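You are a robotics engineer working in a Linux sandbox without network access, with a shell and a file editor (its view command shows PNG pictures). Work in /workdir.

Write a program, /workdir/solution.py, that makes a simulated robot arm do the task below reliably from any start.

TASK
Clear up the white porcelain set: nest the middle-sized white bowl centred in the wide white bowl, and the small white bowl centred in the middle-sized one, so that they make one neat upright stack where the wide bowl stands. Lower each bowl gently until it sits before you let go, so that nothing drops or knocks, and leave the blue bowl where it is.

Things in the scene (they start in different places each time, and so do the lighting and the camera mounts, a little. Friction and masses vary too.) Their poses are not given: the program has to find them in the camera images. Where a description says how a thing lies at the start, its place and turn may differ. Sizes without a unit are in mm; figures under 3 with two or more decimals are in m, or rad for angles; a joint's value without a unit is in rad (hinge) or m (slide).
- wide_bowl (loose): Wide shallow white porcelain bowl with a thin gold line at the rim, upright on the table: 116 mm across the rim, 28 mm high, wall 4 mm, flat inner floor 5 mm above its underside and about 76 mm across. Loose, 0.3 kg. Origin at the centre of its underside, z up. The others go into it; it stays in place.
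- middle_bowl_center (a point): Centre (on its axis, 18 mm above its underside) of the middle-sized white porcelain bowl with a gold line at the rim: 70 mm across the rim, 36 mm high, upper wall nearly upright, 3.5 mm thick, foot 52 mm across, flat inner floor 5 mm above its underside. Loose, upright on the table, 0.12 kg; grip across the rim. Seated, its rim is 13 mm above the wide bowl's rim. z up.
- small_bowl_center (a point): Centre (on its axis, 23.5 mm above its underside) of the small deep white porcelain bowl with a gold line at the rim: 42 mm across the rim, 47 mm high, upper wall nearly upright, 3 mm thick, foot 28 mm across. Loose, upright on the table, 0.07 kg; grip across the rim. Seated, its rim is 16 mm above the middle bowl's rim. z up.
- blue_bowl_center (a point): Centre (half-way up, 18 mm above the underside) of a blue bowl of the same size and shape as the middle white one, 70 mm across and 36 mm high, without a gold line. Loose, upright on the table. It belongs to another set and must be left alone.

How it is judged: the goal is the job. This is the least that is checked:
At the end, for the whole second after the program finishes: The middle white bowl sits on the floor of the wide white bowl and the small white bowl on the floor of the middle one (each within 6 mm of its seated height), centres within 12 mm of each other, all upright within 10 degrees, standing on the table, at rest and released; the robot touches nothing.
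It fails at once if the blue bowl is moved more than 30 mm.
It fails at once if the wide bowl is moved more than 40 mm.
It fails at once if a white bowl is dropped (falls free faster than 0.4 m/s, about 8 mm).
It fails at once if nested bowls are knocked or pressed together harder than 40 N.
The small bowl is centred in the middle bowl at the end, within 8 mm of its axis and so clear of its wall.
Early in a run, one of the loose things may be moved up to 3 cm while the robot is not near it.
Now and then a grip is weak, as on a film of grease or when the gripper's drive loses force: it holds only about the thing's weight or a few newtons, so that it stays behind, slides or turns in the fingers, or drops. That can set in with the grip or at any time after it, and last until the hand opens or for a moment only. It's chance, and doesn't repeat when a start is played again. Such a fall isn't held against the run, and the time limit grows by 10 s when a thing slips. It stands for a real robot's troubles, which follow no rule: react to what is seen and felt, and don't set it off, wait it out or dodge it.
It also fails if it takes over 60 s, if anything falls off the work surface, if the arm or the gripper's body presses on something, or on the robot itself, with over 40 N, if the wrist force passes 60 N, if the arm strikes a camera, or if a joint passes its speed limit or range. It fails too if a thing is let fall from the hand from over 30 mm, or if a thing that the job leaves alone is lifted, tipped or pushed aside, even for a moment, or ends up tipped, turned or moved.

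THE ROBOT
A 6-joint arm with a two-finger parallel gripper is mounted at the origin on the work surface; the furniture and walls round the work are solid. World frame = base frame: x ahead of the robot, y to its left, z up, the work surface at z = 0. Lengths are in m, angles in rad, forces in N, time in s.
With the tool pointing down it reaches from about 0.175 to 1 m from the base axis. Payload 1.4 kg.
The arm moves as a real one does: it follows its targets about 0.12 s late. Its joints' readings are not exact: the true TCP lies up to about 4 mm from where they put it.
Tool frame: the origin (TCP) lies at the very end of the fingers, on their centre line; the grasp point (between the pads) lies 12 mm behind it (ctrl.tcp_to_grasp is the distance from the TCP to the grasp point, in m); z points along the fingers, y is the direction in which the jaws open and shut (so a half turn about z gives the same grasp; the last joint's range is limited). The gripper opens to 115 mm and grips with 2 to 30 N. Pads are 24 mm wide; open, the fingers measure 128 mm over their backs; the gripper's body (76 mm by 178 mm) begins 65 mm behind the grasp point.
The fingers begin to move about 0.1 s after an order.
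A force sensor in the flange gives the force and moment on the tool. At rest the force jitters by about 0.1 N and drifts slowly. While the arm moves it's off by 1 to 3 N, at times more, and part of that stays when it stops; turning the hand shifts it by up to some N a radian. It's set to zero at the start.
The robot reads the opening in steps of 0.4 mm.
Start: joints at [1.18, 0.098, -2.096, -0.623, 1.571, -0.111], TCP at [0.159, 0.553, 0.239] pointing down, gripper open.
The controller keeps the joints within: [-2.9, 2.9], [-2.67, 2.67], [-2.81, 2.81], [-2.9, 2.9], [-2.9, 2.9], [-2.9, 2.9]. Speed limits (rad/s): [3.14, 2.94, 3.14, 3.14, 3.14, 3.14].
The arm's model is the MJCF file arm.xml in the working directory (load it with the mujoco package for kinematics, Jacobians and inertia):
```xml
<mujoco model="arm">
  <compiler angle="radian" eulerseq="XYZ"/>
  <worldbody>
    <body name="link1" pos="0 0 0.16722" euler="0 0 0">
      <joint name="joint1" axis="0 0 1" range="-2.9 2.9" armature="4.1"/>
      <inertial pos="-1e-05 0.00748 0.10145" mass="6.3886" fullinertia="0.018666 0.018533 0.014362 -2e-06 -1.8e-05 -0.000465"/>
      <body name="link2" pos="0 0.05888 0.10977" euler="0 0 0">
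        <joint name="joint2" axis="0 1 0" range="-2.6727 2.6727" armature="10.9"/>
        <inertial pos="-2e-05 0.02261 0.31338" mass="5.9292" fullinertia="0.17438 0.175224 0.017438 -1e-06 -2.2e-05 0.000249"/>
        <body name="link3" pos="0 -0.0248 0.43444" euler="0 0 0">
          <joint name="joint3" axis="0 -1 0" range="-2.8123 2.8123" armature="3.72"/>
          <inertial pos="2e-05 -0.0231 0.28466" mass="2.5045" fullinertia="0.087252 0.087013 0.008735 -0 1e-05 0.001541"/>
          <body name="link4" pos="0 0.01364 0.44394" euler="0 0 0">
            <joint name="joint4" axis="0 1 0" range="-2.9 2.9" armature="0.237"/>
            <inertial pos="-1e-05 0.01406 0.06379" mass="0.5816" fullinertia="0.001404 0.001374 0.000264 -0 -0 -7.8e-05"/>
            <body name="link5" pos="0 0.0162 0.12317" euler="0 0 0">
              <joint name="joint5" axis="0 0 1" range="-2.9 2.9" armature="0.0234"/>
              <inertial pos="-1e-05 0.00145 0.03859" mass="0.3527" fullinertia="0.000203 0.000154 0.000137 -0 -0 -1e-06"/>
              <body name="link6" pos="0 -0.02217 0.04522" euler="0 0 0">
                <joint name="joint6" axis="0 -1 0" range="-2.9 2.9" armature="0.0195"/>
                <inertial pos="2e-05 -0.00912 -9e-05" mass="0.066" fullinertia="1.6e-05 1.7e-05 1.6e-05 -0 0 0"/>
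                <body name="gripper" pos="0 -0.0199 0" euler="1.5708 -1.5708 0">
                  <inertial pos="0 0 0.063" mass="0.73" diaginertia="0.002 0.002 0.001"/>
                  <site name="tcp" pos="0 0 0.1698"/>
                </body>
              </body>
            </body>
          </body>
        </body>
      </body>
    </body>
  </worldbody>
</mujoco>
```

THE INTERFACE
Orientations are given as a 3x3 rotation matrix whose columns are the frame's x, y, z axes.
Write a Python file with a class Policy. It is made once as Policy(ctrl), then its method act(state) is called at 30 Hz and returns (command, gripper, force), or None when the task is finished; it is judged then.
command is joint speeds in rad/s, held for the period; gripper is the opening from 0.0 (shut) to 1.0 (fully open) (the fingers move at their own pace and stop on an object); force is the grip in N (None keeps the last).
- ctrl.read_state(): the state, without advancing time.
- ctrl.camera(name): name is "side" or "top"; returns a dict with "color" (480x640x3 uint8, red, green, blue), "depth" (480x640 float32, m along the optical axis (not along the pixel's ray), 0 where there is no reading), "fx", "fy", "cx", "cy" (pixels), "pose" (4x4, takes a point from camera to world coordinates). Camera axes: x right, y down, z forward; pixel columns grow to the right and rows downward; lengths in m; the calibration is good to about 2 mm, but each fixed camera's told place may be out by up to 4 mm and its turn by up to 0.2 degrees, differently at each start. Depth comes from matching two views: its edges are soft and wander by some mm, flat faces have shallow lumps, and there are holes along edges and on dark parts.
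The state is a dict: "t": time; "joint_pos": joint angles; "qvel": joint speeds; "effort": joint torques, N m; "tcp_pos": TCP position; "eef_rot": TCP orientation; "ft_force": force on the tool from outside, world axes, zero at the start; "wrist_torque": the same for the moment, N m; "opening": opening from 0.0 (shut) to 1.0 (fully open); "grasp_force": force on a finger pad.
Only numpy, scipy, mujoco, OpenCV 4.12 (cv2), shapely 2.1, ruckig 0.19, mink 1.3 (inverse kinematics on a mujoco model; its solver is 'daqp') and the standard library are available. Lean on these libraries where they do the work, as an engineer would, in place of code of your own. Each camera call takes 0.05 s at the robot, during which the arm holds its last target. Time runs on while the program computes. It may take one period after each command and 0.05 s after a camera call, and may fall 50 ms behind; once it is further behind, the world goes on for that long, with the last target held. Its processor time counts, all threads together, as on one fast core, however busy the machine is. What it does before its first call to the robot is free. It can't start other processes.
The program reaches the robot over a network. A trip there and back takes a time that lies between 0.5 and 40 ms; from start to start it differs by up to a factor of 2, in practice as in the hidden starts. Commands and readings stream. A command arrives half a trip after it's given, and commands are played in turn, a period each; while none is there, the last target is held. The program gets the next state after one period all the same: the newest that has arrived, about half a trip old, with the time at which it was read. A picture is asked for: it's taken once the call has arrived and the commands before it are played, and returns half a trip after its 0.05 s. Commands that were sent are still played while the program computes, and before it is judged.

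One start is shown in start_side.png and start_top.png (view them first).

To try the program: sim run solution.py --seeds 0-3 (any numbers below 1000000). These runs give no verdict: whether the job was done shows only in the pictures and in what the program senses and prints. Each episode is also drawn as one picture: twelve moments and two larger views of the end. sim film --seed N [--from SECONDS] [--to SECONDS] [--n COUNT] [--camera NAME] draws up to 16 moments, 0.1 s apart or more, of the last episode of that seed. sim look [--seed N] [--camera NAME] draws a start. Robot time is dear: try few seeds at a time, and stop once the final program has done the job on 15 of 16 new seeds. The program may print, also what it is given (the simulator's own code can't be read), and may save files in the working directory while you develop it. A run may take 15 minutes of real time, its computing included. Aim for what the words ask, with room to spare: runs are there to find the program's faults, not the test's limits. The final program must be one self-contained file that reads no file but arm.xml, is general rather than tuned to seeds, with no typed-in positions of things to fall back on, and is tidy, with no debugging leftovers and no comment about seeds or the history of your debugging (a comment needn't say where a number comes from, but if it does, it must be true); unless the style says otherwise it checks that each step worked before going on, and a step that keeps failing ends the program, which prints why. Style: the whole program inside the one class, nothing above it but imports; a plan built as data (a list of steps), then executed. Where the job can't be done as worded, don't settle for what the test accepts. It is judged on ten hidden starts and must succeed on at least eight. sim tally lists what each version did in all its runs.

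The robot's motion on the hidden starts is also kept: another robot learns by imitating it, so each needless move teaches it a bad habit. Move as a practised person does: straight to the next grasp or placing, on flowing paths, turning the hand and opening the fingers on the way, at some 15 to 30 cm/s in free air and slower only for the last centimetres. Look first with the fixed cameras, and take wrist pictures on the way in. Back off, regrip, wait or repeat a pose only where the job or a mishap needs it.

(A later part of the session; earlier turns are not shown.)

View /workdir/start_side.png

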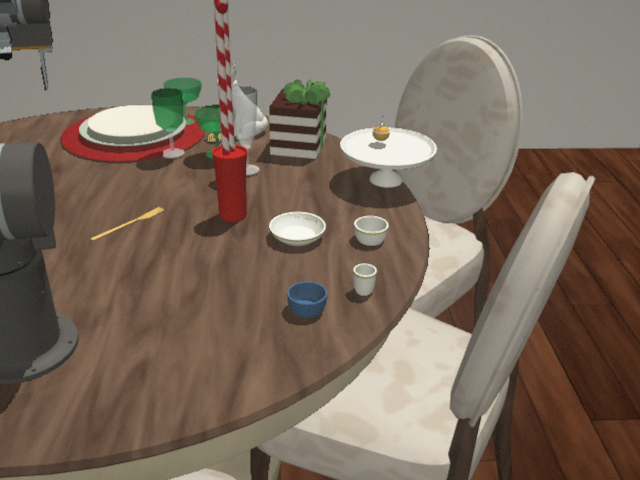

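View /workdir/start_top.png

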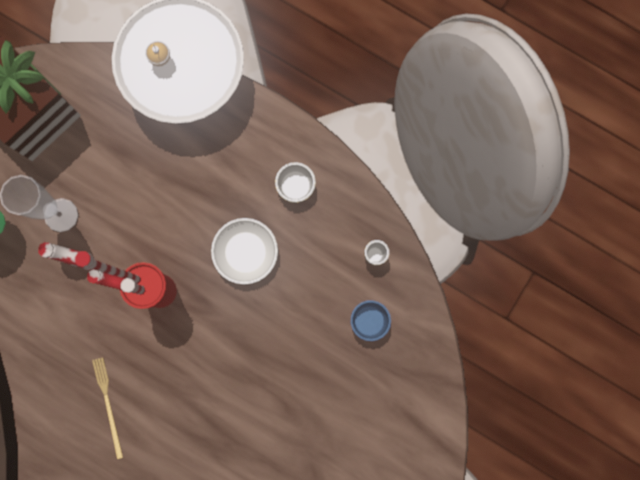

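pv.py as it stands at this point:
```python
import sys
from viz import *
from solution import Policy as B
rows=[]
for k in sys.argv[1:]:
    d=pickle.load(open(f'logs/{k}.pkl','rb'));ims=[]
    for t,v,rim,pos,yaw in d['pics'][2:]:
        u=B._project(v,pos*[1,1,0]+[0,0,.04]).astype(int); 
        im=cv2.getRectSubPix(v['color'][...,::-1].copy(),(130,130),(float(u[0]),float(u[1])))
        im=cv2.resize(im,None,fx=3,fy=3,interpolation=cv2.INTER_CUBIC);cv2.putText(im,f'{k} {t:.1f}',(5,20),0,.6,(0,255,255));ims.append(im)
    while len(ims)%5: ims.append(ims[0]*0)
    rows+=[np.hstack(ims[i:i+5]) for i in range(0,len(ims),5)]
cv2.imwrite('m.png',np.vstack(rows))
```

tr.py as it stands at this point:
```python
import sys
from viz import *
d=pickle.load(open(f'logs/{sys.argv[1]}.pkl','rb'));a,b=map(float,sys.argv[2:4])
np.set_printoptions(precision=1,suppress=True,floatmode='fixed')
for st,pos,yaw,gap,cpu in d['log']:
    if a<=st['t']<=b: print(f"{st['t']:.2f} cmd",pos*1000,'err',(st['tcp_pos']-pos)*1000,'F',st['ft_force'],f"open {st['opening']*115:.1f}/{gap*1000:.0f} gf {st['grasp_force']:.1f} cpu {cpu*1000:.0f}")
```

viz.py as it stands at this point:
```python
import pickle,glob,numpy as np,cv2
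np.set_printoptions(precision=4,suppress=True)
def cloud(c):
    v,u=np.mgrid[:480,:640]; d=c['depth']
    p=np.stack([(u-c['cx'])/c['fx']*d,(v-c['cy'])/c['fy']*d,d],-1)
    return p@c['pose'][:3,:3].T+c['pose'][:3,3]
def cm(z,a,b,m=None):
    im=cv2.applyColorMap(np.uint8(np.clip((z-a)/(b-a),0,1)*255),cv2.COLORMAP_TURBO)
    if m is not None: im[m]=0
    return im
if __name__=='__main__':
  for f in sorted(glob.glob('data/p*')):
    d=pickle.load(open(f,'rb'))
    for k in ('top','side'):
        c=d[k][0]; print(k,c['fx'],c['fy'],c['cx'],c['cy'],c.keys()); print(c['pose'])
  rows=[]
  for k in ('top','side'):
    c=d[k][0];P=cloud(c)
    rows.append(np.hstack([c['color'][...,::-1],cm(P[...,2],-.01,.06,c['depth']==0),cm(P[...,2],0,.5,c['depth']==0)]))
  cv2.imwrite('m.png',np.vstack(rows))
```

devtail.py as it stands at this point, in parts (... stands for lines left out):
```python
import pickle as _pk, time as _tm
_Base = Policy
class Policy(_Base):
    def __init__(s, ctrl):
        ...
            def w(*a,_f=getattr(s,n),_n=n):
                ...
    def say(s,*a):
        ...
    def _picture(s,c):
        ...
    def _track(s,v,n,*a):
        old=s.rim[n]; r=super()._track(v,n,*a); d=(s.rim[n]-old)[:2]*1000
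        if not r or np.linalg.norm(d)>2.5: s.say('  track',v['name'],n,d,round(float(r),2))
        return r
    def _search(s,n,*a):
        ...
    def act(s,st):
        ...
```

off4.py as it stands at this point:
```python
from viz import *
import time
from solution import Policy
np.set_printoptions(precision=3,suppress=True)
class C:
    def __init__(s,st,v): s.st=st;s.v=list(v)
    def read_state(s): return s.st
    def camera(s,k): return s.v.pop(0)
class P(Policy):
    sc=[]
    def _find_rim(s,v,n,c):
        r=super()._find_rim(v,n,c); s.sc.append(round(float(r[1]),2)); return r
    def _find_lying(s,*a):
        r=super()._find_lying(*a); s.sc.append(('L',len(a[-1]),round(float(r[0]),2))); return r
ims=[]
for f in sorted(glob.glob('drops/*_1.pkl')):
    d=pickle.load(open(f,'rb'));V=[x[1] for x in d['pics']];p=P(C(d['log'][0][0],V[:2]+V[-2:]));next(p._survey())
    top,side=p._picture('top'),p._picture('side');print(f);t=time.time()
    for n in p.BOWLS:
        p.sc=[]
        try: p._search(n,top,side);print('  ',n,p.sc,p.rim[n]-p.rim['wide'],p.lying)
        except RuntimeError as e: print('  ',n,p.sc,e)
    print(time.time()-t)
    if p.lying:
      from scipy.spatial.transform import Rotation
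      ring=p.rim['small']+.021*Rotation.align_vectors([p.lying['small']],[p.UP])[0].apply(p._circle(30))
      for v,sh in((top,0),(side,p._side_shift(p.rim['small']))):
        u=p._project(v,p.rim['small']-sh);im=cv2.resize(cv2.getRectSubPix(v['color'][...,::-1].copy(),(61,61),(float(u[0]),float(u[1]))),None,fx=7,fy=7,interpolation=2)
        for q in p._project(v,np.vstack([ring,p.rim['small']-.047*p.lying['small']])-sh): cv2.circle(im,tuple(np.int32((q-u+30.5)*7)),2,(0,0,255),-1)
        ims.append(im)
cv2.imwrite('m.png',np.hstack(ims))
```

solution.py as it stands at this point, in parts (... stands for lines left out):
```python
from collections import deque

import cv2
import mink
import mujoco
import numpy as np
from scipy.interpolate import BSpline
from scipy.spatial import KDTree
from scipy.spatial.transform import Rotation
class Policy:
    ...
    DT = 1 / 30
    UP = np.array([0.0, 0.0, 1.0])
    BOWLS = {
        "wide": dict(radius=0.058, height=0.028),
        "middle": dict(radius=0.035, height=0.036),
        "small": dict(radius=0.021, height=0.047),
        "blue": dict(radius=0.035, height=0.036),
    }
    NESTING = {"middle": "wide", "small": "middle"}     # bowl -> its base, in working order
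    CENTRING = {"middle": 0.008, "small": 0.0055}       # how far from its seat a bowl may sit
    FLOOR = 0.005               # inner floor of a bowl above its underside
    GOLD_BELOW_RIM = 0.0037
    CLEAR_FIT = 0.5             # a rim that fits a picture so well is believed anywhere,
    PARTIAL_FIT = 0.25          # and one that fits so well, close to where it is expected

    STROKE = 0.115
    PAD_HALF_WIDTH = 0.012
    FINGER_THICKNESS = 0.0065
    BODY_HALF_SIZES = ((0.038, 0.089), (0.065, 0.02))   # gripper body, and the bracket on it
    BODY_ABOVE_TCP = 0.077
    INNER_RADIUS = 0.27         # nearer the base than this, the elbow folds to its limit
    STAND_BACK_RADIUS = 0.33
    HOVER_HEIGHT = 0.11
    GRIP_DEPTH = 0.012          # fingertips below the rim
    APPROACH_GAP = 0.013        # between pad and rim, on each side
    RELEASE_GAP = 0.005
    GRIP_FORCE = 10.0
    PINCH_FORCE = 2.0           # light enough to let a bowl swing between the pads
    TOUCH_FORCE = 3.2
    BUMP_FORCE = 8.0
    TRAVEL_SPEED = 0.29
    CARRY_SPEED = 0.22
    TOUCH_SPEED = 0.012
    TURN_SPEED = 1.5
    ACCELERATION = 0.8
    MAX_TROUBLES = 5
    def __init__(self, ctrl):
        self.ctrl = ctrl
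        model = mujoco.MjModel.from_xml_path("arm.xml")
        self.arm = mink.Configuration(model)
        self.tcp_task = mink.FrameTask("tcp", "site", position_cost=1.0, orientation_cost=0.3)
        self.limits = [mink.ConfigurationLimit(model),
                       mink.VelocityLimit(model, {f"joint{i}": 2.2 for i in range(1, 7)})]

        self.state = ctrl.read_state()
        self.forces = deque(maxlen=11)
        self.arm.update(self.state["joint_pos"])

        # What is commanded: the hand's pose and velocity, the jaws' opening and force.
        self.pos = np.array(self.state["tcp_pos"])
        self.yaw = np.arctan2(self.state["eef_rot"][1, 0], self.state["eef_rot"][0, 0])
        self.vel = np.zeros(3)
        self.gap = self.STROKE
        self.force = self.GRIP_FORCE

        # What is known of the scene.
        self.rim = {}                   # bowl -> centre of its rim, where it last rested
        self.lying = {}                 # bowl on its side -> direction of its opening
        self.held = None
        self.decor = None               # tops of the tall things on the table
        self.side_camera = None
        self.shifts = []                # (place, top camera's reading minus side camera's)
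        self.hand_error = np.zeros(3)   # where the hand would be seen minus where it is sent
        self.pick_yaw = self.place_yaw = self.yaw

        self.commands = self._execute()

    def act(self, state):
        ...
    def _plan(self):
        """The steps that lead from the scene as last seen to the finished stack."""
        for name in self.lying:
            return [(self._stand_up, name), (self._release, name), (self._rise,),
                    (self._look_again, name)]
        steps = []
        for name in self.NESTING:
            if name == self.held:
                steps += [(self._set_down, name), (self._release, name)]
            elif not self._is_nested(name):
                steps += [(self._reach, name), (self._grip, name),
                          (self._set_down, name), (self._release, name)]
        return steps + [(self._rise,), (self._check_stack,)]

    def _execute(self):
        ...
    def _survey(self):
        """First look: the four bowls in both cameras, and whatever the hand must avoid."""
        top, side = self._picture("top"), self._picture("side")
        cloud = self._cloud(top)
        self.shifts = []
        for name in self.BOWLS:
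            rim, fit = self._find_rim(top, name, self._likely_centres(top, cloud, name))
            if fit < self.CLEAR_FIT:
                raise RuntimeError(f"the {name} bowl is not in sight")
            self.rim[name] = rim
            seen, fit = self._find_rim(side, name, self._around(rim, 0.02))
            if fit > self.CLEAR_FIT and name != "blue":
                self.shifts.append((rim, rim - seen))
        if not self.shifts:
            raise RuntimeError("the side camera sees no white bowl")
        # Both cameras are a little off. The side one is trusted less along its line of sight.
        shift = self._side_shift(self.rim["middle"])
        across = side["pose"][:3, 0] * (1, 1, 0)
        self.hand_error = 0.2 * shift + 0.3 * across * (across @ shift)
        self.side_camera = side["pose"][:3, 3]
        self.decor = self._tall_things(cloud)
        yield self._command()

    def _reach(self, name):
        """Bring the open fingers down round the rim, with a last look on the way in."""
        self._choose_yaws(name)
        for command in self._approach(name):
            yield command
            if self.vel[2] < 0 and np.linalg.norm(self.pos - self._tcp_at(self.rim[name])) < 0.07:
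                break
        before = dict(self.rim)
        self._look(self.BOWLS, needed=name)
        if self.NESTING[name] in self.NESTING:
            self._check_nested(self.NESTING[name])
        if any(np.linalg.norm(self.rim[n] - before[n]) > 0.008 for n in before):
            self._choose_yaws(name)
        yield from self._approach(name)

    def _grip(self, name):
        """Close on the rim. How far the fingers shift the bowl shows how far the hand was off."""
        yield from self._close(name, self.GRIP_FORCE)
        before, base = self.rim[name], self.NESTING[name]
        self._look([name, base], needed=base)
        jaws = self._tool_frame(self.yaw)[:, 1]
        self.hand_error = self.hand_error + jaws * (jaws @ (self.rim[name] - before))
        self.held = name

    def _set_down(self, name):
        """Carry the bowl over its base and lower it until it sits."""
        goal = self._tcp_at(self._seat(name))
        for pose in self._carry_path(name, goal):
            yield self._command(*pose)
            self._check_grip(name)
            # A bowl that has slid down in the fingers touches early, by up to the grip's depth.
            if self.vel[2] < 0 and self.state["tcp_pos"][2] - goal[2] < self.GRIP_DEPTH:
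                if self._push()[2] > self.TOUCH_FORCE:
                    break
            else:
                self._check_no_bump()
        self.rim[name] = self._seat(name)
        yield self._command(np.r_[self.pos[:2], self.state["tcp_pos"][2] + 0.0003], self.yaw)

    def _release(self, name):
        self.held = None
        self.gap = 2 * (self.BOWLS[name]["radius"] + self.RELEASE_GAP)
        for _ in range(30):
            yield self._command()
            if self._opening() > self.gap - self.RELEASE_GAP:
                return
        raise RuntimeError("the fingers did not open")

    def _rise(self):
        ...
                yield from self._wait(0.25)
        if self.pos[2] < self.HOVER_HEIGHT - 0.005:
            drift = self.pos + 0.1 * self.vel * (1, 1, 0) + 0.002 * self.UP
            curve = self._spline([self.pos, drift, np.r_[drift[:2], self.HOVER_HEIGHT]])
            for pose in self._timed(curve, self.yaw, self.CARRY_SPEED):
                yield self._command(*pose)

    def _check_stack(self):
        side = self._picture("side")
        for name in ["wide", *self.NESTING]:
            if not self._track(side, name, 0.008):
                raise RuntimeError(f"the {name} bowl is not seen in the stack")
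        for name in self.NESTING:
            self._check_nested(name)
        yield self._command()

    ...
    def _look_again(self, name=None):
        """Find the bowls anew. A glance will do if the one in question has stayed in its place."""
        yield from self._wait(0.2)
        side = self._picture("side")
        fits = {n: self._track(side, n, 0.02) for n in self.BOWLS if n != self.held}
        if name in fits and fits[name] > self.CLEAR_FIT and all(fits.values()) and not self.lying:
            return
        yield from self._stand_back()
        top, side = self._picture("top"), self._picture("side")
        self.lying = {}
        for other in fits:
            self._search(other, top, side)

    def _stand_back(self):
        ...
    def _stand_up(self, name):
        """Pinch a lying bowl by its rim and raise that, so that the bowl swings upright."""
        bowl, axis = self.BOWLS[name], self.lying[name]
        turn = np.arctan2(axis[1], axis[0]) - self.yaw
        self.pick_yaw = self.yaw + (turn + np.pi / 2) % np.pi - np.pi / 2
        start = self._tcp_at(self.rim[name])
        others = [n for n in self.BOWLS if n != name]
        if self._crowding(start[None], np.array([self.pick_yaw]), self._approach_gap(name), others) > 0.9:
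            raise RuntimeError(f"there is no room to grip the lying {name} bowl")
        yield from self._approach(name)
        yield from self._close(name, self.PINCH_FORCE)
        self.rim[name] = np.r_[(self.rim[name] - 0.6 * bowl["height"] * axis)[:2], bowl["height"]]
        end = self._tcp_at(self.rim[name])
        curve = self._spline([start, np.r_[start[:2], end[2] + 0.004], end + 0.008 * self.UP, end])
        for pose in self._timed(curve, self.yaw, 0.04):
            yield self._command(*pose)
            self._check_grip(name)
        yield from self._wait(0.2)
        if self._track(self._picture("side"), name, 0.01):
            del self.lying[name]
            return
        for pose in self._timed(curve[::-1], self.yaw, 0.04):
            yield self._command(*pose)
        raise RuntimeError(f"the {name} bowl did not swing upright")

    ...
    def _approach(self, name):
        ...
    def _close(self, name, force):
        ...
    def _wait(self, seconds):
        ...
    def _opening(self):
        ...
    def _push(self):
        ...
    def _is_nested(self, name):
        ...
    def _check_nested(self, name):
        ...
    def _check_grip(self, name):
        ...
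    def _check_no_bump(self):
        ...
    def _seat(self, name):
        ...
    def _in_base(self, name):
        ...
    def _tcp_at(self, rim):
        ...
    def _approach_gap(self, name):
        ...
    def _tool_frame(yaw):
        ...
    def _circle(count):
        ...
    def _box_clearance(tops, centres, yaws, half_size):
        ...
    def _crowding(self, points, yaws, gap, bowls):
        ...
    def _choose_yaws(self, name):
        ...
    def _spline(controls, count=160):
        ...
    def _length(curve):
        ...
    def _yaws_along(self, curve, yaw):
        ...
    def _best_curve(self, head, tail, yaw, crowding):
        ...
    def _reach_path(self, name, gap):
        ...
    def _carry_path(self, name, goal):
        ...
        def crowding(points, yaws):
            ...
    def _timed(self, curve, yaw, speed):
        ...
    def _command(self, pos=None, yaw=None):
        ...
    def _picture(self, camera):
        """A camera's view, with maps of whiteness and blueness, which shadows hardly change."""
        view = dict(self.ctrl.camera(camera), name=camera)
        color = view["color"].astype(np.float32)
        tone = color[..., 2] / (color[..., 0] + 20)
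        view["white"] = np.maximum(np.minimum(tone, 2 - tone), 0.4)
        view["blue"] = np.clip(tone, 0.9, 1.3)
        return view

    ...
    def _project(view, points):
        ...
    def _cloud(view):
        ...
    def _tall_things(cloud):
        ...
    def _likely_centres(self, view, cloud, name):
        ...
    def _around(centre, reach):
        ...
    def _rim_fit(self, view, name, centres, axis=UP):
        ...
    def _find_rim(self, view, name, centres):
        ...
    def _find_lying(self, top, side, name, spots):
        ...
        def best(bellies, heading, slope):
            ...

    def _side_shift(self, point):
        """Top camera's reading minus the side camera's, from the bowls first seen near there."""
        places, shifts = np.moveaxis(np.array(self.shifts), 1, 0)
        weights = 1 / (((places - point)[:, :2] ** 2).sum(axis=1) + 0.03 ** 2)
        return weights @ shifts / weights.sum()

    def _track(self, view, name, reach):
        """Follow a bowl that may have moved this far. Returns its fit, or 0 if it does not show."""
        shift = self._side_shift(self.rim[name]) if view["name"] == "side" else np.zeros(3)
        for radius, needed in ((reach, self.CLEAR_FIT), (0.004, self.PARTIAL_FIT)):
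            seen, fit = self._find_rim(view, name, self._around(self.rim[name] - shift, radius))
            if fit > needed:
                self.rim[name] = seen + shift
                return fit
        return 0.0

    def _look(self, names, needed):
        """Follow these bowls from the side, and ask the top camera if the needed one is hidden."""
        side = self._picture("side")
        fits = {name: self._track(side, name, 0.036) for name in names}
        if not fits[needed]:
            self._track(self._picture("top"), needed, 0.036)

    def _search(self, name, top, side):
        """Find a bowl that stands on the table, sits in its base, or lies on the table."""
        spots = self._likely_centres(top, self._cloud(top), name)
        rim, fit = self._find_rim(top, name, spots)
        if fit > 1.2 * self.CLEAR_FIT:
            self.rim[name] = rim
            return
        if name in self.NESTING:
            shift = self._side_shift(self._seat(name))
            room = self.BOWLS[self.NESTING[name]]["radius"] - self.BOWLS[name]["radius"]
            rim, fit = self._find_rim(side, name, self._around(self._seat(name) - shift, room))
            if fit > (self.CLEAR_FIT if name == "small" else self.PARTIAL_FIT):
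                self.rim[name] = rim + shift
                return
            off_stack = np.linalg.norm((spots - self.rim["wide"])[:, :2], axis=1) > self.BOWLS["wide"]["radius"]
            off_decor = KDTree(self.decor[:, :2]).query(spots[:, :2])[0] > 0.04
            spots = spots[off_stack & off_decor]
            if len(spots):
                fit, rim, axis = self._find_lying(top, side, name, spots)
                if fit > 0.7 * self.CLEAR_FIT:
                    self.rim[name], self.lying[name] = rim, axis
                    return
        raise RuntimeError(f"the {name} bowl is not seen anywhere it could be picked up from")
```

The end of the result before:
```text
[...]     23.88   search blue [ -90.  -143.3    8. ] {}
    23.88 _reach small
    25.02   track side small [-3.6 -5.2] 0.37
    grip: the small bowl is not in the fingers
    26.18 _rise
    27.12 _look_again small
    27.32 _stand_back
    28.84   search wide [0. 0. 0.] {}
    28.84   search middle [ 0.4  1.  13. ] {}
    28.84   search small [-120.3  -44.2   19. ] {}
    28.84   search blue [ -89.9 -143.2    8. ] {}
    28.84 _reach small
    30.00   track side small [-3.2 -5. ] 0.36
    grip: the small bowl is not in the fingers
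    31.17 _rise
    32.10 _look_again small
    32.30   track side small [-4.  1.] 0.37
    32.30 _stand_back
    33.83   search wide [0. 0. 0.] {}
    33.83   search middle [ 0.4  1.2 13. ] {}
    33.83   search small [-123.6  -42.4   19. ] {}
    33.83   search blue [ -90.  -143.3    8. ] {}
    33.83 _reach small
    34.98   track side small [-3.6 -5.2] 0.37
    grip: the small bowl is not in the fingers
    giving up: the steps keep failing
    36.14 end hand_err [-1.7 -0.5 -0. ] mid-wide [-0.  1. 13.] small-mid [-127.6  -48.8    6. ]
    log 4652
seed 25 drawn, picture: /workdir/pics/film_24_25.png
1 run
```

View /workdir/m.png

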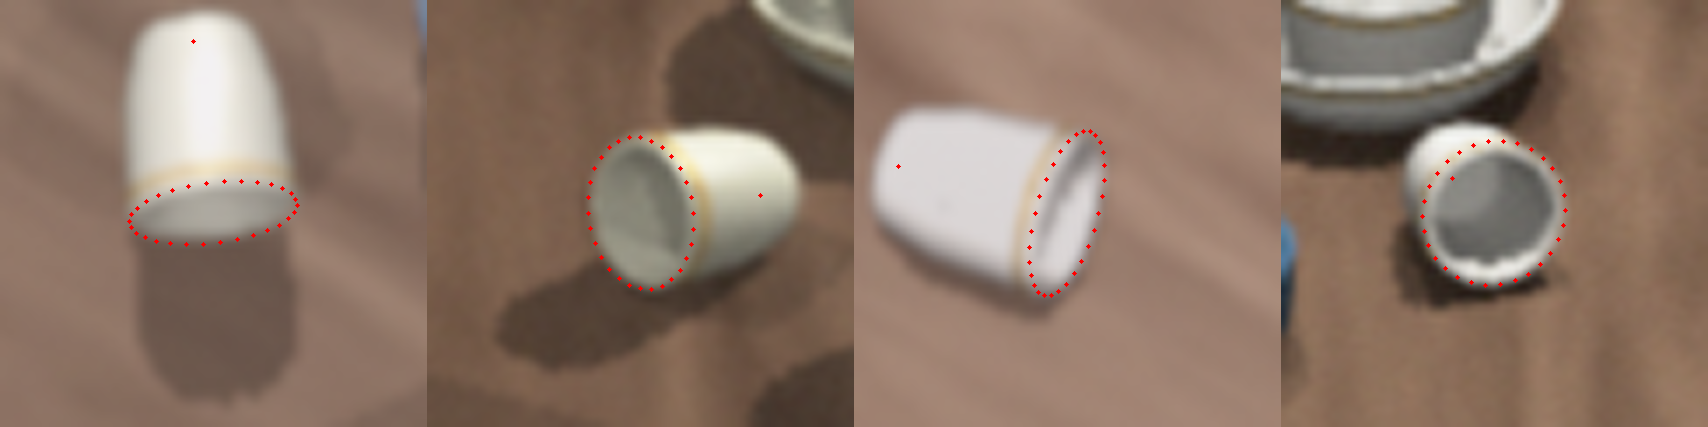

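```bash
cd /workdir; python pv.py ../drops/small_0.08_24_0; python tr.py ../drops/small_0.08_24_0 16.2 18.8 | awk 'NR%3==0'
```

View /workdir/m.png

```text
16.29 cmd [553.2  33.7  16.9] err [-0.9  0.1  8.3] F [ 3.5 -1.5 -0.6] open 67.9/68 gf 0.0 cpu 0
16.39 cmd [553.2  33.7  14.0] err [-0.0  0.1  5.3] F [ 3.3 -1.6  0.4] open 67.9/68 gf 0.0 cpu 1
16.49 cmd [553.2  33.7  13.9] err [0.4 0.1 1.9] F [ 3.7 -2.1  0.5] open 67.9/68 gf 0.0 cpu 0
16.59 cmd [553.2  33.7  13.9] err [0.4 0.1 0.8] F [ 3.4 -1.9  0.1] open 67.9/0 gf 0.0 cpu 0
16.69 cmd [553.2  33.7  13.9] err [0.7 0.1 1.0] F [ 3.2 -1.8  0.3] open 63.7/0 gf 0.0 cpu 0
16.79 cmd [553.2  33.7  13.9] err [0.7 0.1 1.0] F [ 3.3 -1.8  0.2] open 49.4/0 gf 0.0 cpu 0
16.89 cmd [553.2  33.7  15.6] err [ 0.7  0.0 -0.6] F [ 3.5 -1.8  0.1] open 42.3/0 gf 2.0 cpu 0
16.99 cmd [553.3  33.8  19.6] err [ 0.6 -0.1 -4.4] F [ 3.3 -2.0 -0.5] open 42.3/0 gf 2.0 cpu 0
17.09 cmd [553.6  34.1  23.6] err [-0.0 -0.3 -6.2] F [ 3.3 -1.7 -0.9] open 42.3/0 gf 2.0 cpu 0
17.19 cmd [554.2  34.6  27.5] err [-0.2 -0.9 -5.5] F [ 3.7 -2.1 -0.7] open 42.3/0 gf 2.0 cpu 0
17.29 cmd [555.0  35.5  31.3] err [-0.4 -1.5 -4.7] F [ 2.8 -1.9 -1.0] open 42.3/0 gf 2.0 cpu 0
17.39 cmd [556.3  36.7  34.9] err [-1.6 -2.0 -4.6] F [ 3.0 -1.8 -1.6] open 42.3/0 gf 2.0 cpu 0
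17.49 cmd [558.1  38.5  38.0] err [-2.9 -2.6 -4.4] F [ 3.3 -1.8 -0.9] open 42.3/0 gf 2.0 cpu 0
17.59 cmd [560.6  40.8  40.1] err [-3.5 -3.3 -3.2] F [ 3.2 -1.7 -2.0] open 42.3/0 gf 2.0 cpu 0
17.69 cmd [563.3  43.5  41.1] err [-3.7 -3.9 -1.4] F [ 3.5 -2.1 -0.7] open 42.3/0 gf 2.0 cpu 0
17.79 cmd [566.2  46.3  41.4] err [-3.8 -4.1  0.0] F [ 3.3 -1.4 -1.2] open 42.3/0 gf 2.0 cpu 0
17.89 cmd [569.1  49.0  41.0] err [-3.5 -4.1  1.7] F [ 3.4 -2.2 -0.6] open 42.3/0 gf 2.0 cpu 0
17.99 cmd [571.6  51.4  39.1] err [-3.1 -3.7  3.5] F [ 3.6 -1.8 -0.5] open 42.3/0 gf 2.0 cpu 1
18.09 cmd [572.6  52.4  35.6] err [-1.5 -2.1  5.7] F [ 3.3 -1.6 -0.4] open 42.3/0 gf 2.0 cpu 0
18.19 cmd [572.6  52.4  35.0] err [-0.0 -0.3  3.0] F [ 3.1 -1.7 -0.4] open 42.3/0 gf 2.0 cpu 0
18.29 cmd [572.6  52.4  35.0] err [-0.0  0.0 -0.1] F [ 3.0 -1.2  3.3] open 42.3/0 gf 2.0 cpu 0
18.39 cmd [572.6  52.4  35.0] err [ 0.2  0.0 -0.2] F [ 3.1 -1.2  3.3] open 42.3/0 gf 2.0 cpu 0
18.55 cmd [572.6  52.4  35.0] err [0.3 0.0 0.1] F [ 3.5 -1.5  0.6] open 42.3/52 gf 2.0 cpu 0
18.65 cmd [572.6  52.4  35.0] err [0.3 0.0 0.2] F [ 3.7 -1.4  0.0] open 46.6/52 gf 0.0 cpu 0
18.75 cmd [572.6  52.4  39.0] err [ 0.3  0.0 -3.7] F [ 3.9 -1.5 -0.2] open 51.2/52 gf 0.0 cpu 0
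```

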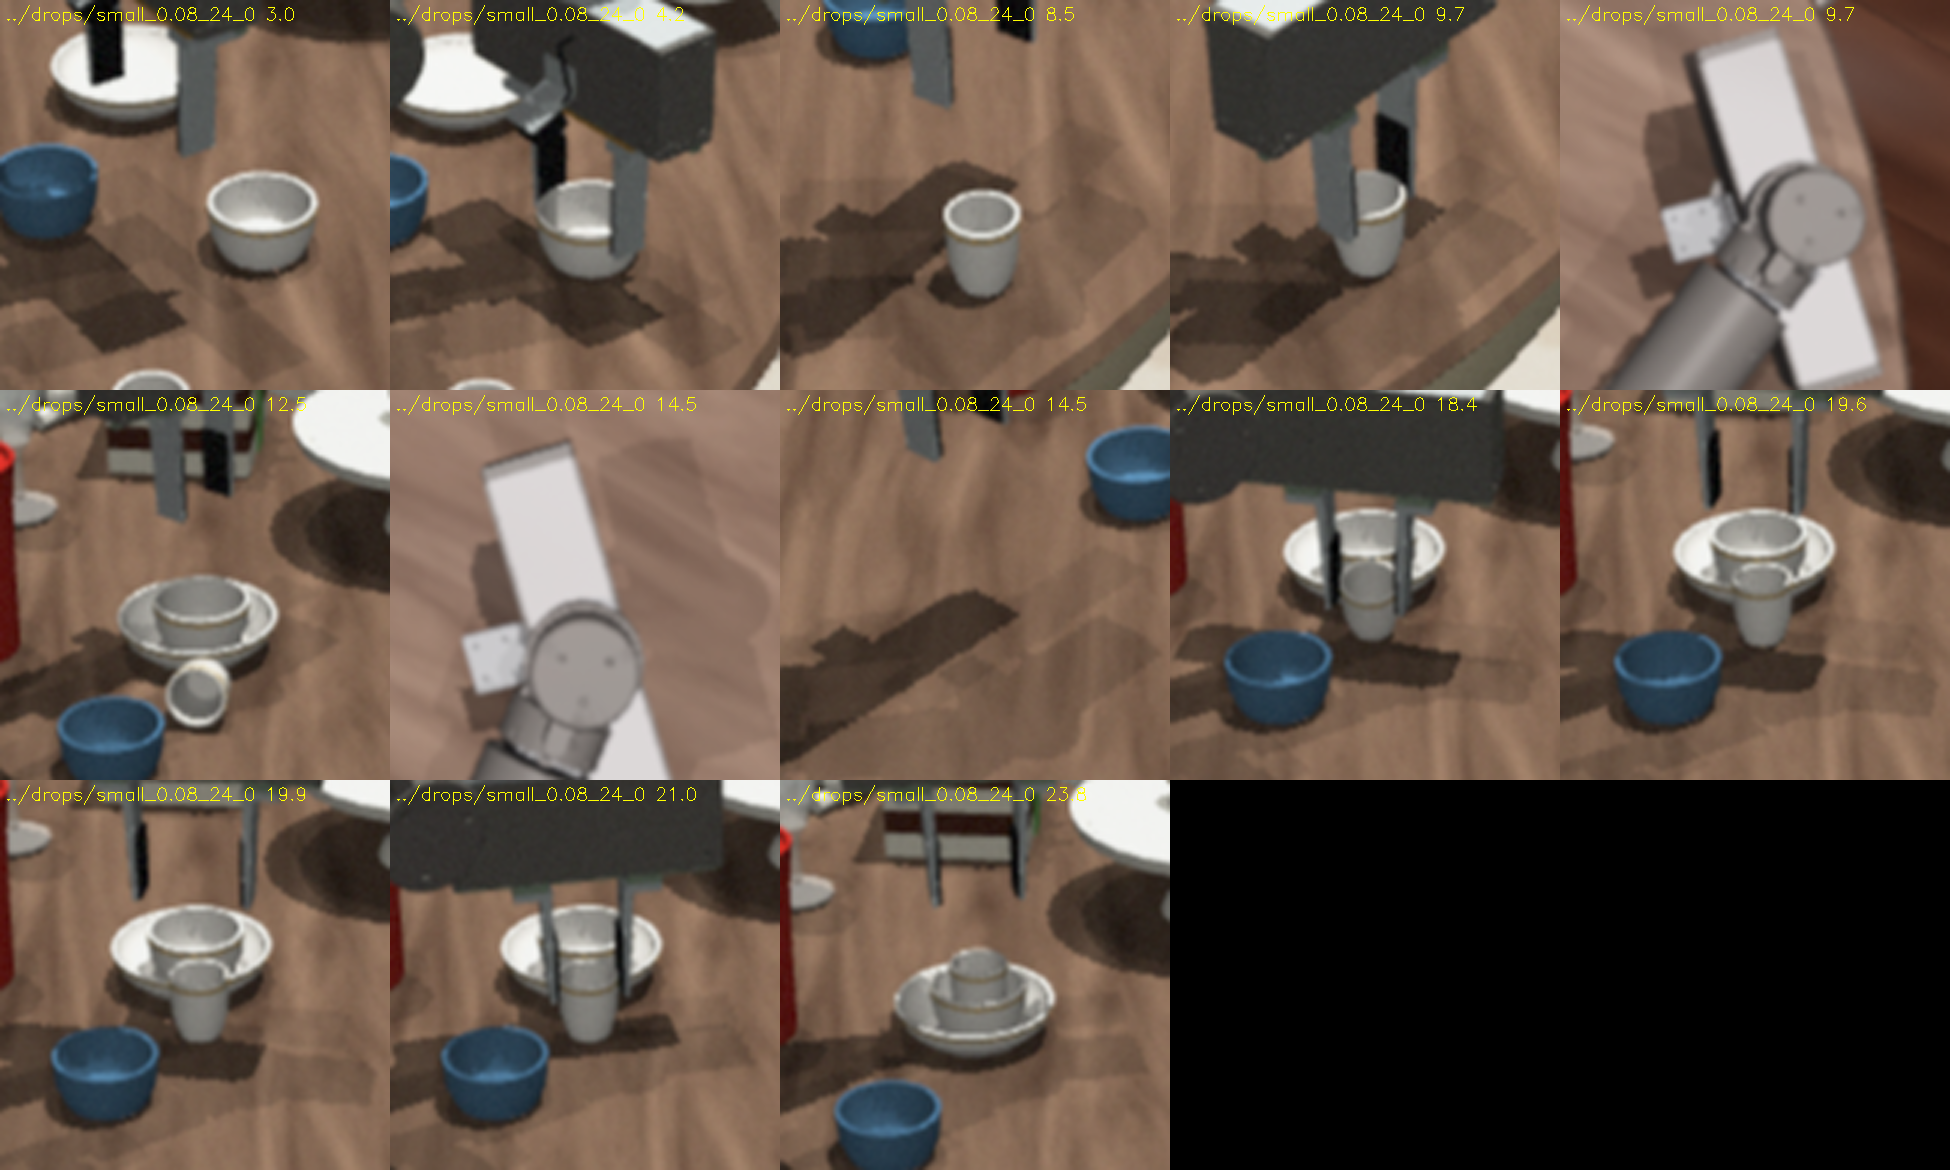

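```bash
cd /workdir; cat > off5.py <<'E'
from viz import *
from solution import Policy
class C:
    def __init__(s,st,v): s.st=st;s.v=list(v)
    def read_state(s): return s.st
    def camera(s,k): return s.v.pop(0)
R={}
for f in sorted(glob.glob('logs/*')+glob.glob('drops/*')):
    if '3073' in f or '7592' in f or '25_0' in f: continue
    d=pickle.load(open(f,'rb'));V=[x[1] for x in d['pics']];p=Policy(C(d['log'][0][0],V));next(p._survey())
    pics=d['pics']
    for i in range(2,len(pics)):
        v=p._picture(pics[i][1]['name'])
        if 'drops' in f and i>5: break
        rim=pics[min(i+1,len(pics)-1)][2] 
        for n in p.BOWLS:
            c=rim[n] if abs(rim[n][2]-pics[i][2][n][2])<.001 else pics[i][2][n]
            c=c-(p._side_shift(c) if v['name']=='side' else 0)
            t=p._find_rim(v,n,p._around(c,.004))[1]
            A=p._around(c,.036);A=A[np.linalg.norm(A-c,axis=1)>.013]
            R.setdefault((v['name'],n),[]).append((t,p._find_rim(v,n,A)[1]))
for k,v in R.items():
    v=np.array(v);print(k,len(v),'true low',np.sort(v[:,0])[:8].round(2),'false high',v[np.argsort(-v[:,1])[:5]].round(2).tolist())
E
python off5.py
```

```text
('side', 'wide') 78 true low [0.05 0.05 0.06 0.07 0.22 0.22 0.24 0.25] false high [[0.6600000262260437, 0.3100000023841858], [0.5199999809265137, 0.3100000023841858], [0.6899999976158142, 0.30000001192092896], [0.7200000286102295, 0.30000001192092896], [0.6499999761581421, 0.30000001192092896]]
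('side', 'middle') 78 true low [0.04 0.04 0.04 0.07 0.11 0.16 0.16 0.16] false high [[0.10999999940395355, 0.6800000071525574], [0.6800000071525574, 0.38999998569488525], [0.6399999856948853, 0.3799999952316284], [0.6800000071525574, 0.3700000047683716], [0.6399999856948853, 0.36000001430511475]]
('side', 'small') 78 true low [0.04 0.08 0.08 0.08 0.11 0.12 0.12 0.16] false high [[0.10999999940395355, 0.8299999833106995], [0.11999999731779099, 0.8299999833106995], [0.07999999821186066, 0.8199999928474426], [0.07999999821186066, 0.7599999904632568], [0.6100000143051147, 0.36000001430511475]]
('side', 'blue') 78 true low [0.   0.   0.   0.31 0.31 0.43 0.52 0.65] false high [[0.8899999856948853, 0.5199999809265137], [0.9599999785423279, 0.47999998927116394], [0.9599999785423279, 0.47999998927116394], [0.8199999928474426, 0.4699999988079071], [0.800000011920929, 0.4699999988079071]]
('top', 'wide') 9 true low [0.76 0.78 0.8  0.81 0.82 0.85 0.86 0.88] false high [[0.800000011920929, 0.3100000023841858], [0.8500000238418579, 0.18000000715255737], [0.8100000023841858, 0.17000000178813934], [0.7599999904632568, 0.17000000178813934], [0.8199999928474426, 0.1599999964237213]]
('top', 'middle') 9 true low [0.04 0.11 0.17 0.17 0.19 0.25 0.27 0.32] false high [[0.17000000178813934, 0.25999999046325684], [0.1899999976158142, 0.25999999046325684], [0.17000000178813934, 0.23999999463558197], [0.10999999940395355, 0.23999999463558197], [0.03999999910593033, 0.2199999988079071]]
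('top', 'small') 9 true low [0.08 0.13 0.57 0.77 0.77 0.78 0.83 0.83] false high [[0.12999999523162842, 0.7900000214576721], [0.5699999928474426, 0.3100000023841858], [0.07999999821186066, 0.23999999463558197], [0.8299999833106995, 0.20999999344348907], [0.8500000238418579, 0.20999999344348907]]
('top', 'blue') 9 true low [0.48 0.72 0.93 0.94 0.95 0.95 0.95 0.95] false high [[0.949999988079071, 0.33000001311302185], [0.7200000286102295, 0.28999999165534973], [0.949999988079071, 0.27000001072883606], [0.9399999976158142, 0.23999999463558197], [0.949999988079071, 0.23000000417232513]]
```

```bash
cd /workdir; python - <<'E'
s=open('solution.py').read()
def rep(a,b):
    global s
    assert s.count(a)==1,a
    s=s.replace(a,b)
a=s.index('    def _track(')
s=s[:a]+'''    def _track(self, view, name, reach, least_fit):
        """Follow a bowl that may have moved this far. Returns whether it shows."""
        shift = self._side_shift(self.rim[name]) if view["name"] == "side" else np.zeros(3)
        seen, fit = self._find_rim(view, name, self._around(self.rim[name] - shift, reach))
        if fit > least_fit:
            self.rim[name] = seen + shift
        return fit > least_fit

    def _follow(self, side, name):
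        """Follow a bowl that may have been moved, from above if it is hidden from the side."""
        return (self._track(side, name, self.MOVED, self.CLEAR_FIT)
                or self._track(self._picture("top"), name, self.MOVED, self.CLEAR_FIT))

    def _search(self, name, top, side):
        """Find a bowl that stands on the table, sits in its base, or lies on the table."""
        spots = self._likely_centres(top, self._cloud(top), name)
        rim, fit = self._find_rim(top, name, spots)
        options = [(fit, rim, None)]
        if name in self.NESTING:
            if rim is not None:
                _, side_fit = self._find_rim(side, name, self._around(rim - self._side_shift(rim), 0.002))
                options = [((fit + side_fit) / 2, rim, None)]
            seat, shift = self._seat(name), self._side_shift(self._seat(name))
            room = self.BOWLS[self.NESTING[name]]["radius"] - self.BOWLS[name]["radius"]
            rim, fit = self._find_rim(side, name, self._around(seat - shift, room))
            options.append((fit, rim + shift, None))
        if name == "small" and max(option[0] for option in options) < 0.65:     # it alone topples
            off_stack = np.linalg.norm((spots - self.rim["wide"])[:, :2], axis=1) > self.BOWLS["wide"]["radius"]
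            spots = spots[off_stack & (KDTree(self.decor[:, :2]).query(spots[:, :2])[0] > 0.04)]
            if len(spots):
                options.append(self._find_lying(top, side, name, spots))
        fit, rim, axis = max(options, key=lambda option: option[0])
        if fit < (self.PARTIAL_FIT if name == "middle" else self.CLEAR_FIT):    # it may be filled
            raise RuntimeError(f"the {name} bowl is not seen anywhere it could be picked up from")
        self.rim[name] = rim
        if axis is not None:
            self.lying[name] = axis
'''
rep("CLEAR_FIT = 0.5 ","CLEAR_FIT = 0.43")
rep("PARTIAL_FIT = 0.25          # and one that fits so well, close to where it is expected\n","PARTIAL_FIT = 0.27          # and one that fits so well, close to where it is expected\n    MOVED = 0.036               # how far a bowl may move between two looks\n")
rep("np.clip(tone, 0.9, 1.3)","np.clip(tone, 1.0, 1.2)")
rep('''        self._look(self.BOWLS, needed=name)
        if self.NESTING[name] in self.NESTING:
            self._check_nested(self.NESTING[name])
''','''        side = self._picture("side")
        for other in self.BOWLS:
            if other != name:
                self._track(side, other, self.MOVED, self.CLEAR_FIT)
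        if not (self._follow(side, name) or self._track(side, name, 0.004, self.PARTIAL_FIT)):
            raise RuntimeError(f"the {name} bowl is not where it was")
''')
rep('''        before, base = self.rim[name], self.NESTING[name]
        self._look([name, base], needed=base)
''','''        before, side = self.rim[name], self._picture("side")
        self._track(side, name, 0.01, self.PARTIAL_FIT)
        if self.NESTING[name] == "wide":
            self._follow(side, "wide")
''')
rep('''            self._check_grip(name)
            # A bowl''','''            if np.linalg.norm((self.state["tcp_pos"] - goal)[:2]) < 0.01:
                self.rim[name] = self._seat(name)
            self._check_grip(name)
            # A bowl''')
rep('''        self.rim[name] = self._seat(name)
        yield self._command(np.r_''','''        yield self._command(np.r_''')
rep('''            elif not self._is_nested(name):
                steps += [(self._reach, name), (self._grip, name),
                          (self._set_down, name), (self._release, name)]
        return steps + [(self._rise,), (self._check_stack,)]''','''            elif self._is_nested(name):
                continue
            else:
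                steps += [(self._reach, name), (self._grip, name),
                          (self._set_down, name), (self._release, name)]
            if name in self.NESTING.values():
                steps += [(self._check_seated, name)]
        return steps + [(self._rise,), (self._check_stack,)]''')
rep('''    def _check_stack(self):
        side = self._picture("side")
        for name in ["wide", *self.NESTING]:
            if not self._track(side, name, 0.008):''','''    def _check_seated(self, name):
        """See exactly where a bowl has come to sit, before the next one is put into it."""
        if not self._track(self._picture("side"), name, 0.01, self.PARTIAL_FIT):
            raise RuntimeError(f"the {name} bowl is not seen in its seat")
        self._check_nested(name)
        yield from ()

    def _check_stack(self):
        side = self._picture("side")
        for name, reach in (("wide", 0.004), ("middle", 0.004), ("small", 0.008)):
            if not self._track(side, name, reach, self.PARTIAL_FIT):''')
rep('''        fits = {n: self._track(side, n, 0.02) for n in self.BOWLS if n != self.held}
        if name in fits and fits[name] > self.CLEAR_FIT and all(fits.values()) and not self.lying:
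            return
''','''        loose = [n for n in self.BOWLS if n != self.held]
        clear = [n for n in loose if self._track(side, n, 0.02, self.CLEAR_FIT)]
        if name in clear and "wide" in clear and not self.lying:
            return
''')
rep("for other in fits:","for other in loose:")
rep('''        end = self._tcp_at(self.rim[name])
        curve = self._spline([start, np.r_[start[:2], end[2] + 0.004], end + 0.008 * self.UP, end])
        for pose in self._timed(curve, self.yaw, 0.04):
            yield self._command(*pose)
            self._check_grip(name)
        yield from self._wait(0.2)
        if self._track(self._picture("side"), name, 0.01):
            del self.lying[name]
            return
        for pose in self._timed(curve[::-1], self.yaw, 0.04):
''','''        end = self._tcp_at(self.rim[name]) - 0.003 * self.UP
        curve = self._spline([start, np.r_[start[:2], end[2] + 0.012], end + 0.014 * self.UP, end])
        slow = np.linspace(0.05, 0.02, len(curve))
        for pose in chain(self._timed(curve, self.yaw, slow), [(end, self.yaw)] * 6):
            yield self._command(*pose)
            self._check_grip(name)
            if self.pos[2] < end[2] + 0.005 and self.vel[2] <= 0 and self._push()[2] > 1.5:
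                del self.lying[name]        # its foot has met the table
                return
        for pose in self._timed(curve[::-1], self.yaw, 0.04):
''')
rep("from collections import deque\n","from collections import deque\nfrom itertools import chain\n")
open('solution.py','w').write(s)
d=open('devtail.py').read()
d=d.replace("if not r or np.linalg.norm(d)>2.5: s.say('  track',v['name'],n,d,round(float(r),2))","if (not r and a[0]<.03) or np.linalg.norm(d)>2.5 or (a[0]==.01 and s.fit<.45): s.say('  track',v['name'],n,a[0],r,d,round(float(s.fit),2))")
d=d.replace("    def _search","    def _find_rim(s,*a):\n        r=super()._find_rim(*a); s.fit=r[1]; return r\n    def _search")
open('devtail.py','w').write(d)
E
sed -i "s|'drops/\*_1.pkl')|'drops/*_1.pkl')+glob.glob('drops/*25_0*')|; s|V\[:2\]+V\[-2:\]|V[:2]+(V[-2:] if '_1.' in f else V[-4:-2])|" off4.py; python - <<'E'
import pickle
print([(round(p[0],1),p[1]['name']) for p in pickle.load(open('/workdir/drops/small_0.055_25_0.pkl','rb'))['pics']][-5:])
E
sed -i 's/V\[-4:-2\]/V[-3:-1]/' off4.py; OMP_NUM_THREADS=1 python off4.py | grep -E "drops|small|middle"; cat > off6.py <<'E'
exec(open('off5.py').read().split('R={}')[0])
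for f in sorted(glob.glob('logs/*')):
    d=pickle.load(open(f,'rb'));V=[x[1] for x in d['pics']];p=Policy(C(d['log'][0][0],V[:2]+V[-1:]));next(p._survey())
    v=p._picture('side');c=d['pics'][-1][2]['middle'];c=c-p._side_shift(c)
    a=p._find_rim(v,'middle',p._around(c,.004));A=p._around(c,.023);b=p._find_rim(v,'middle',A[np.linalg.norm(A-c,axis=1)>.009]);print(round(a[1],2),round(b[1],2),(b[0]-a[0])*1000)
E
python off6.py
```

```text
[(30.0, 'side'), (32.3, 'side'), (33.8, 'top'), (33.8, 'side'), (35.0, 'side')]
drops/middle_0.045_22_1.pkl
   middle [0.25, 0.03, 0.58] [ 0.003 -0.004  0.013] {}
   small [0.83, 0.84, 0.31] [-0.196 -0.281  0.019] {}
drops/middle_0.07_21_1.pkl
   middle [0.25, 0.05, 0.63] [-0.003 -0.     0.013] {}
   small [0.79, 0.83, 0.32] [-0.298 -0.14   0.019] {}
drops/middle_0.10_20_1.pkl
   middle [0.78, 0.65, 0.34] [-0.055 -0.09   0.008] {}
   small [0.77, 0.82, 0.2] [-0.13  -0.069  0.019] {}
drops/small_0.015_27_1.pkl
   middle [0.23, 0.05, 0.55] [0.008 0.002 0.013] {}
   small [0.3, 0.2, 0.75] [ 0.002 -0.004  0.029] {}
drops/small_0.03_26_1.pkl
   middle [0.24, 0.03, 0.51] [-0.001  0.001  0.013] {}
   small [0.28, 0.07, 0.38, ('L', 102, 0.27)] the small bowl is not seen anywhere it could be picked up from
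drops/small_0.055_25_0.pkl
   middle [0.25, 0.03, 0.57] [0.    0.001 0.013] {}
   small [0.66, 0.35, 0.31, ('L', 201, 0.38)] [-0.124 -0.042  0.019] {}
drops/small_0.055_25_1.pkl
   middle [0.26, 0.09, 0.58] [0.002 0.002 0.013] {}
   small [0.48, 0.06, 0.31, ('L', 251, 0.62)] [-0.146 -0.059 -0.002] {'small': array([-0.948, -0.116,  0.296])}
   blue [0.72] [-0.09  -0.143  0.008] {'small': array([-0.948, -0.116,  0.296])}
drops/small_0.08_24_1.pkl
   middle [0.34, 0.03, 0.59] [ 0.002 -0.004  0.013] {}
   small [0.52, 0.07, 0.34, ('L', 280, 0.66)] [-0.039 -0.128 -0.002] {'small': array([-0.279, -0.914,  0.296])}
   blue [0.75] [-0.133 -0.106  0.008] {'small': array([-0.279, -0.914,  0.296])}
drops/small_0.12_23_1.pkl
   middle [0.33, 0.05, 0.6] [0.    0.001 0.013] {}
   small [0.73, 0.72, 0.28] [0.093 0.056 0.019] {}
0.39 0.3 [7.6 9.4 0. ]
0.39 0.35 [6.4 8.6 0. ]
0.36 0.3 [6. 9. 0.]
0.4 0.34 [ 4.8 12.4  0. ]
0.43 0.33 [7.4 9.2 0. ]
0.32 0.33 [5.4 9.8 0. ]
0.43 0.31 [11.4 10.2  0. ]
0.39 0.3 [10.2  7.8  0. ]
0.41 0.32 [12.2 16.8  0. ]
0.48 0.33 [ 4.6 13.4  0. ]
```

```bash
cd /workdir; python pv.py ../drops/small_0.055_25_0; python -c "
import cv2;i=cv2.imread('m.png');cv2.imwrite('m.png',i[:780])"
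```

View /workdir/m.png

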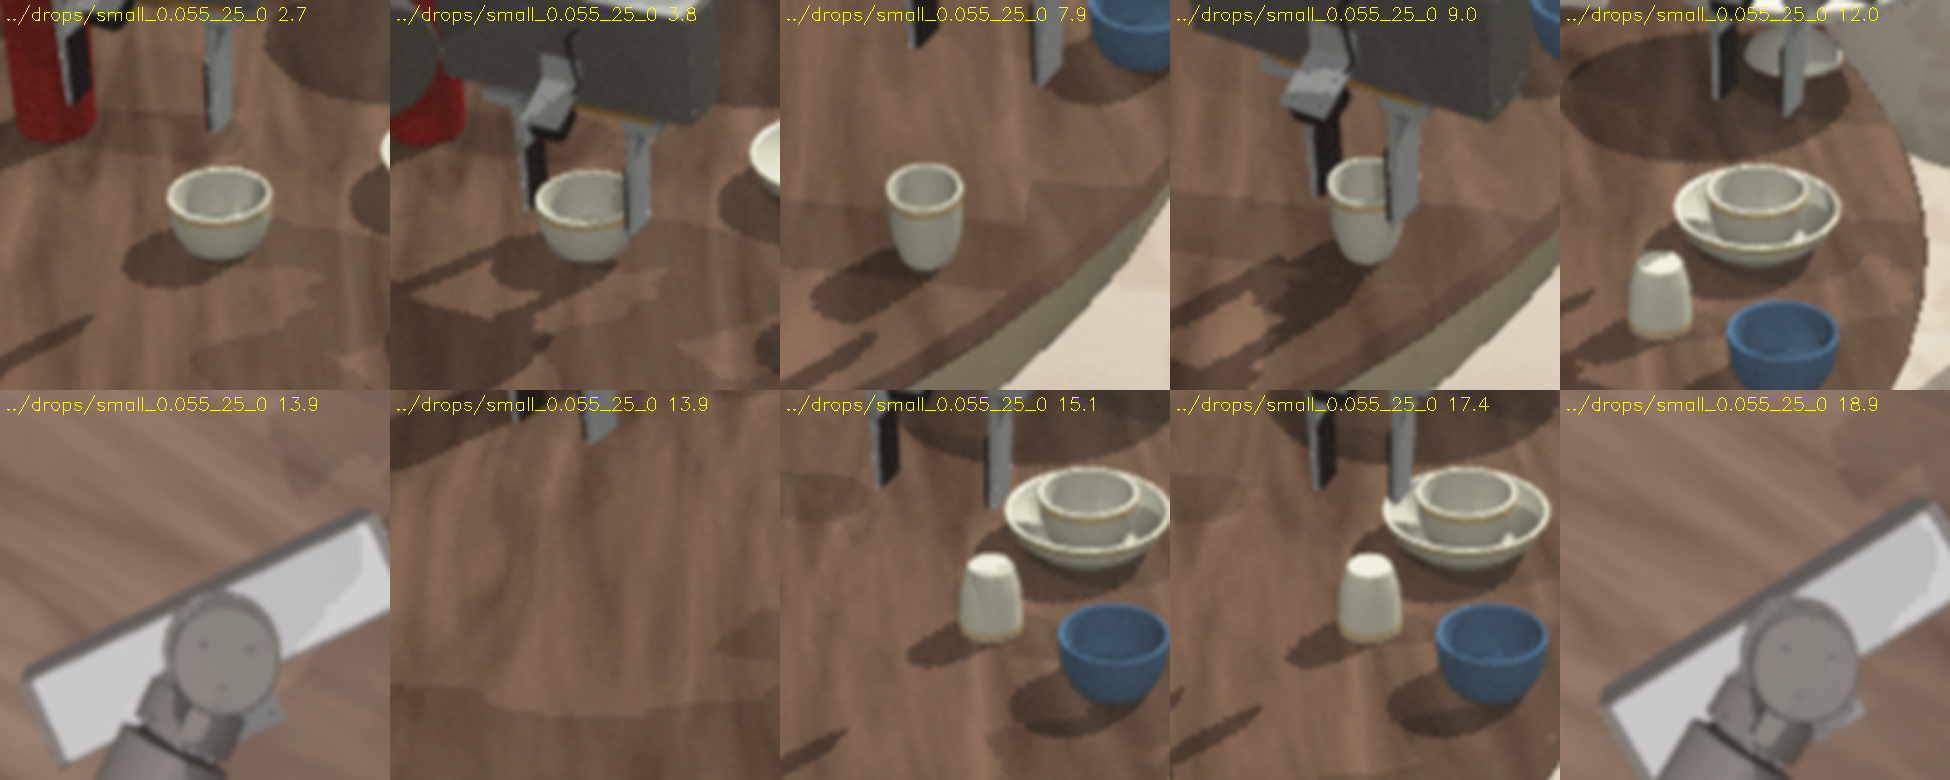

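```bash
cd /workdir; python - <<'E'
s=open('solution.py').read()
def rep(a,b):
    global s
    assert s.count(a)==1,a
    s=s.replace(a,b)
rep("[((fit + side_fit) / 2, rim, None)]","[(min(fit, side_fit), rim, None)]")
rep("        yield from ()\n","        yield self._command()\n")
rep('''            self._follow(side, "wide")
''','''            self._follow(side, "wide")
            self._track(side, "small", self.MOVED, self.CLEAR_FIT)
''')
open('solution.py','w').write(s)
E
cat > mc.py <<'E'
exec(open('off5.py').read().split('R={}')[0])
import copy
rng=np.random.default_rng(0);L=[];gaps=[];base=[]
for f in sorted(glob.glob('logs/*')+glob.glob('drops/*_1.pkl')):
    d=pickle.load(open(f,'rb'));V=[x[1] for x in d['pics']];p=Policy(C(d['log'][0][0],V[:2]));next(p._survey());base.append((d['log'][0][0],p))
    L+=[r[:2] for r in p.rim.values()]
    gaps.append(min(np.linalg.norm((p.rim[a]-p.rim[b])[:2])-p.BOWLS[a]['radius']-p.BOWLS[b]['radius'] for a in p.rim for b in p.rim if a<b))
L=np.array(L);print(L.min(0),L.max(0),np.sort(gaps)[:6])
res=[]
for it in range(300):
    st,p0=base[it%len(base)];p=Policy(C(st,[]))
    for k in('decor','side_camera','shifts'): setattr(p,k,getattr(p0,k))
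    while True:
        p.rim={n:np.r_[L[rng.integers(len(L))]+rng.normal(0,.012,2),b['height']] for n,b in p.BOWLS.items()}
        if min(np.linalg.norm((p.rim[a]-p.rim[b])[:2])-p.BOWLS[a]['radius']-p.BOWLS[b]['radius'] for a in p.rim for b in p.rim if a<b)>.015: break
    lay={k:v[:2].round(3).tolist() for k,v in p.rim.items()};r=dict(body=1,fing=1,carry=1,ik=0,q6=0,qd=0,base=1)
    for n,b in p.NESTING.items():
        p._choose_yaws(n);gap=p._approach_gap(n)
        for k in (0,1):
            path=list(p._reach_path(n,gap) if k==0 else p._carry_path(n,p._tcp_at(p._seat(n))))
            for a in path:
                c=p._command(*a);r['qd']=max(r['qd'],abs(c[0]).max());r['q6']=max(r['q6'],abs(p.arm.q[5]))
                r['ik']=max(r['ik'],np.linalg.norm(p.arm.get_transform_frame_to_world('tcp','site').translation()-a[0]))
            pts=np.array([a[0] for a in path]);y=np.array([a[1] for a in path])
            r['body']=min(r['body'],p._box_clearance(p.decor,pts+[0,0,.077],y,(.03,.089)).min())
            oth=[o for o in p.BOWLS if o!=n and not(o in('wide','middle') and (k==1 or n=='small' and 0))]
            rims=np.vstack([p.rim[o]+p.BOWLS[o]['radius']*p._circle(48) for o in oth])
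            sk=12 if (k==0 and n=='small') else 0
            r['fing']=min(r['fing'],p._box_clearance(rims,pts[sk:],y[sk:],(.012,(gap/2 if k==0 else p.BOWLS[n]['radius'])+.0065)).min())
            if k:
                rims=np.vstack([p.rim[o]+p.BOWLS[o]['radius']*p._circle(48) for o in p.BOWLS if o!=n])
                D=rims[None]-pts[:,None];dr=np.maximum(np.hypot(D[...,0],D[...,1])-p.BOWLS[n]['radius'],0);dz=np.maximum(-D[...,2]+.012-p.BOWLS[n]['height'],0)
                r['carry']=min(r['carry'],np.hypot(dr,dz).min())
        p.rim[n]=p._seat(n)
    res.append((r,lay))
for k in ('body','fing','carry'):
    v=np.array([r[k] for r,_ in res]);print(k,np.percentile(v,[0,1,3,10,50])*1000,res[v.argmin()][1])
for k in ('ik','q6','qd'): print(k,max(r[k] for r,_ in res))
E
OMP_NUM_THREADS=1 python mc.py
```

```text
[ 0.3481 -0.2784] [0.7208 0.1339] [0.0275 0.0291 0.0314 0.0324 0.0359 0.0383]
body [ 0.      0.      3.791  18.8642 47.4366] {'wide': [0.471, -0.075], 'middle': [0.613, 0.104], 'small': [0.565, -0.016], 'blue': [0.426, -0.2]}
fing [12.2096 19.5482 21.9697 23.2997 29.9388] {'wide': [0.622, -0.16], 'middle': [0.581, 0.024], 'small': [0.542, -0.097], 'blue': [0.498, -0.165]}
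carry [ 0.      1.8809  7.376  11.2281 13.6221] {'wide': [0.485, -0.078], 'middle': [0.676, 0.085], 'small': [0.695, -0.012], 'blue': [0.583, 0.039]}
ik 0.0019329107222066007
q6 2.7260932680436425
qd 1.9024518502121135
```

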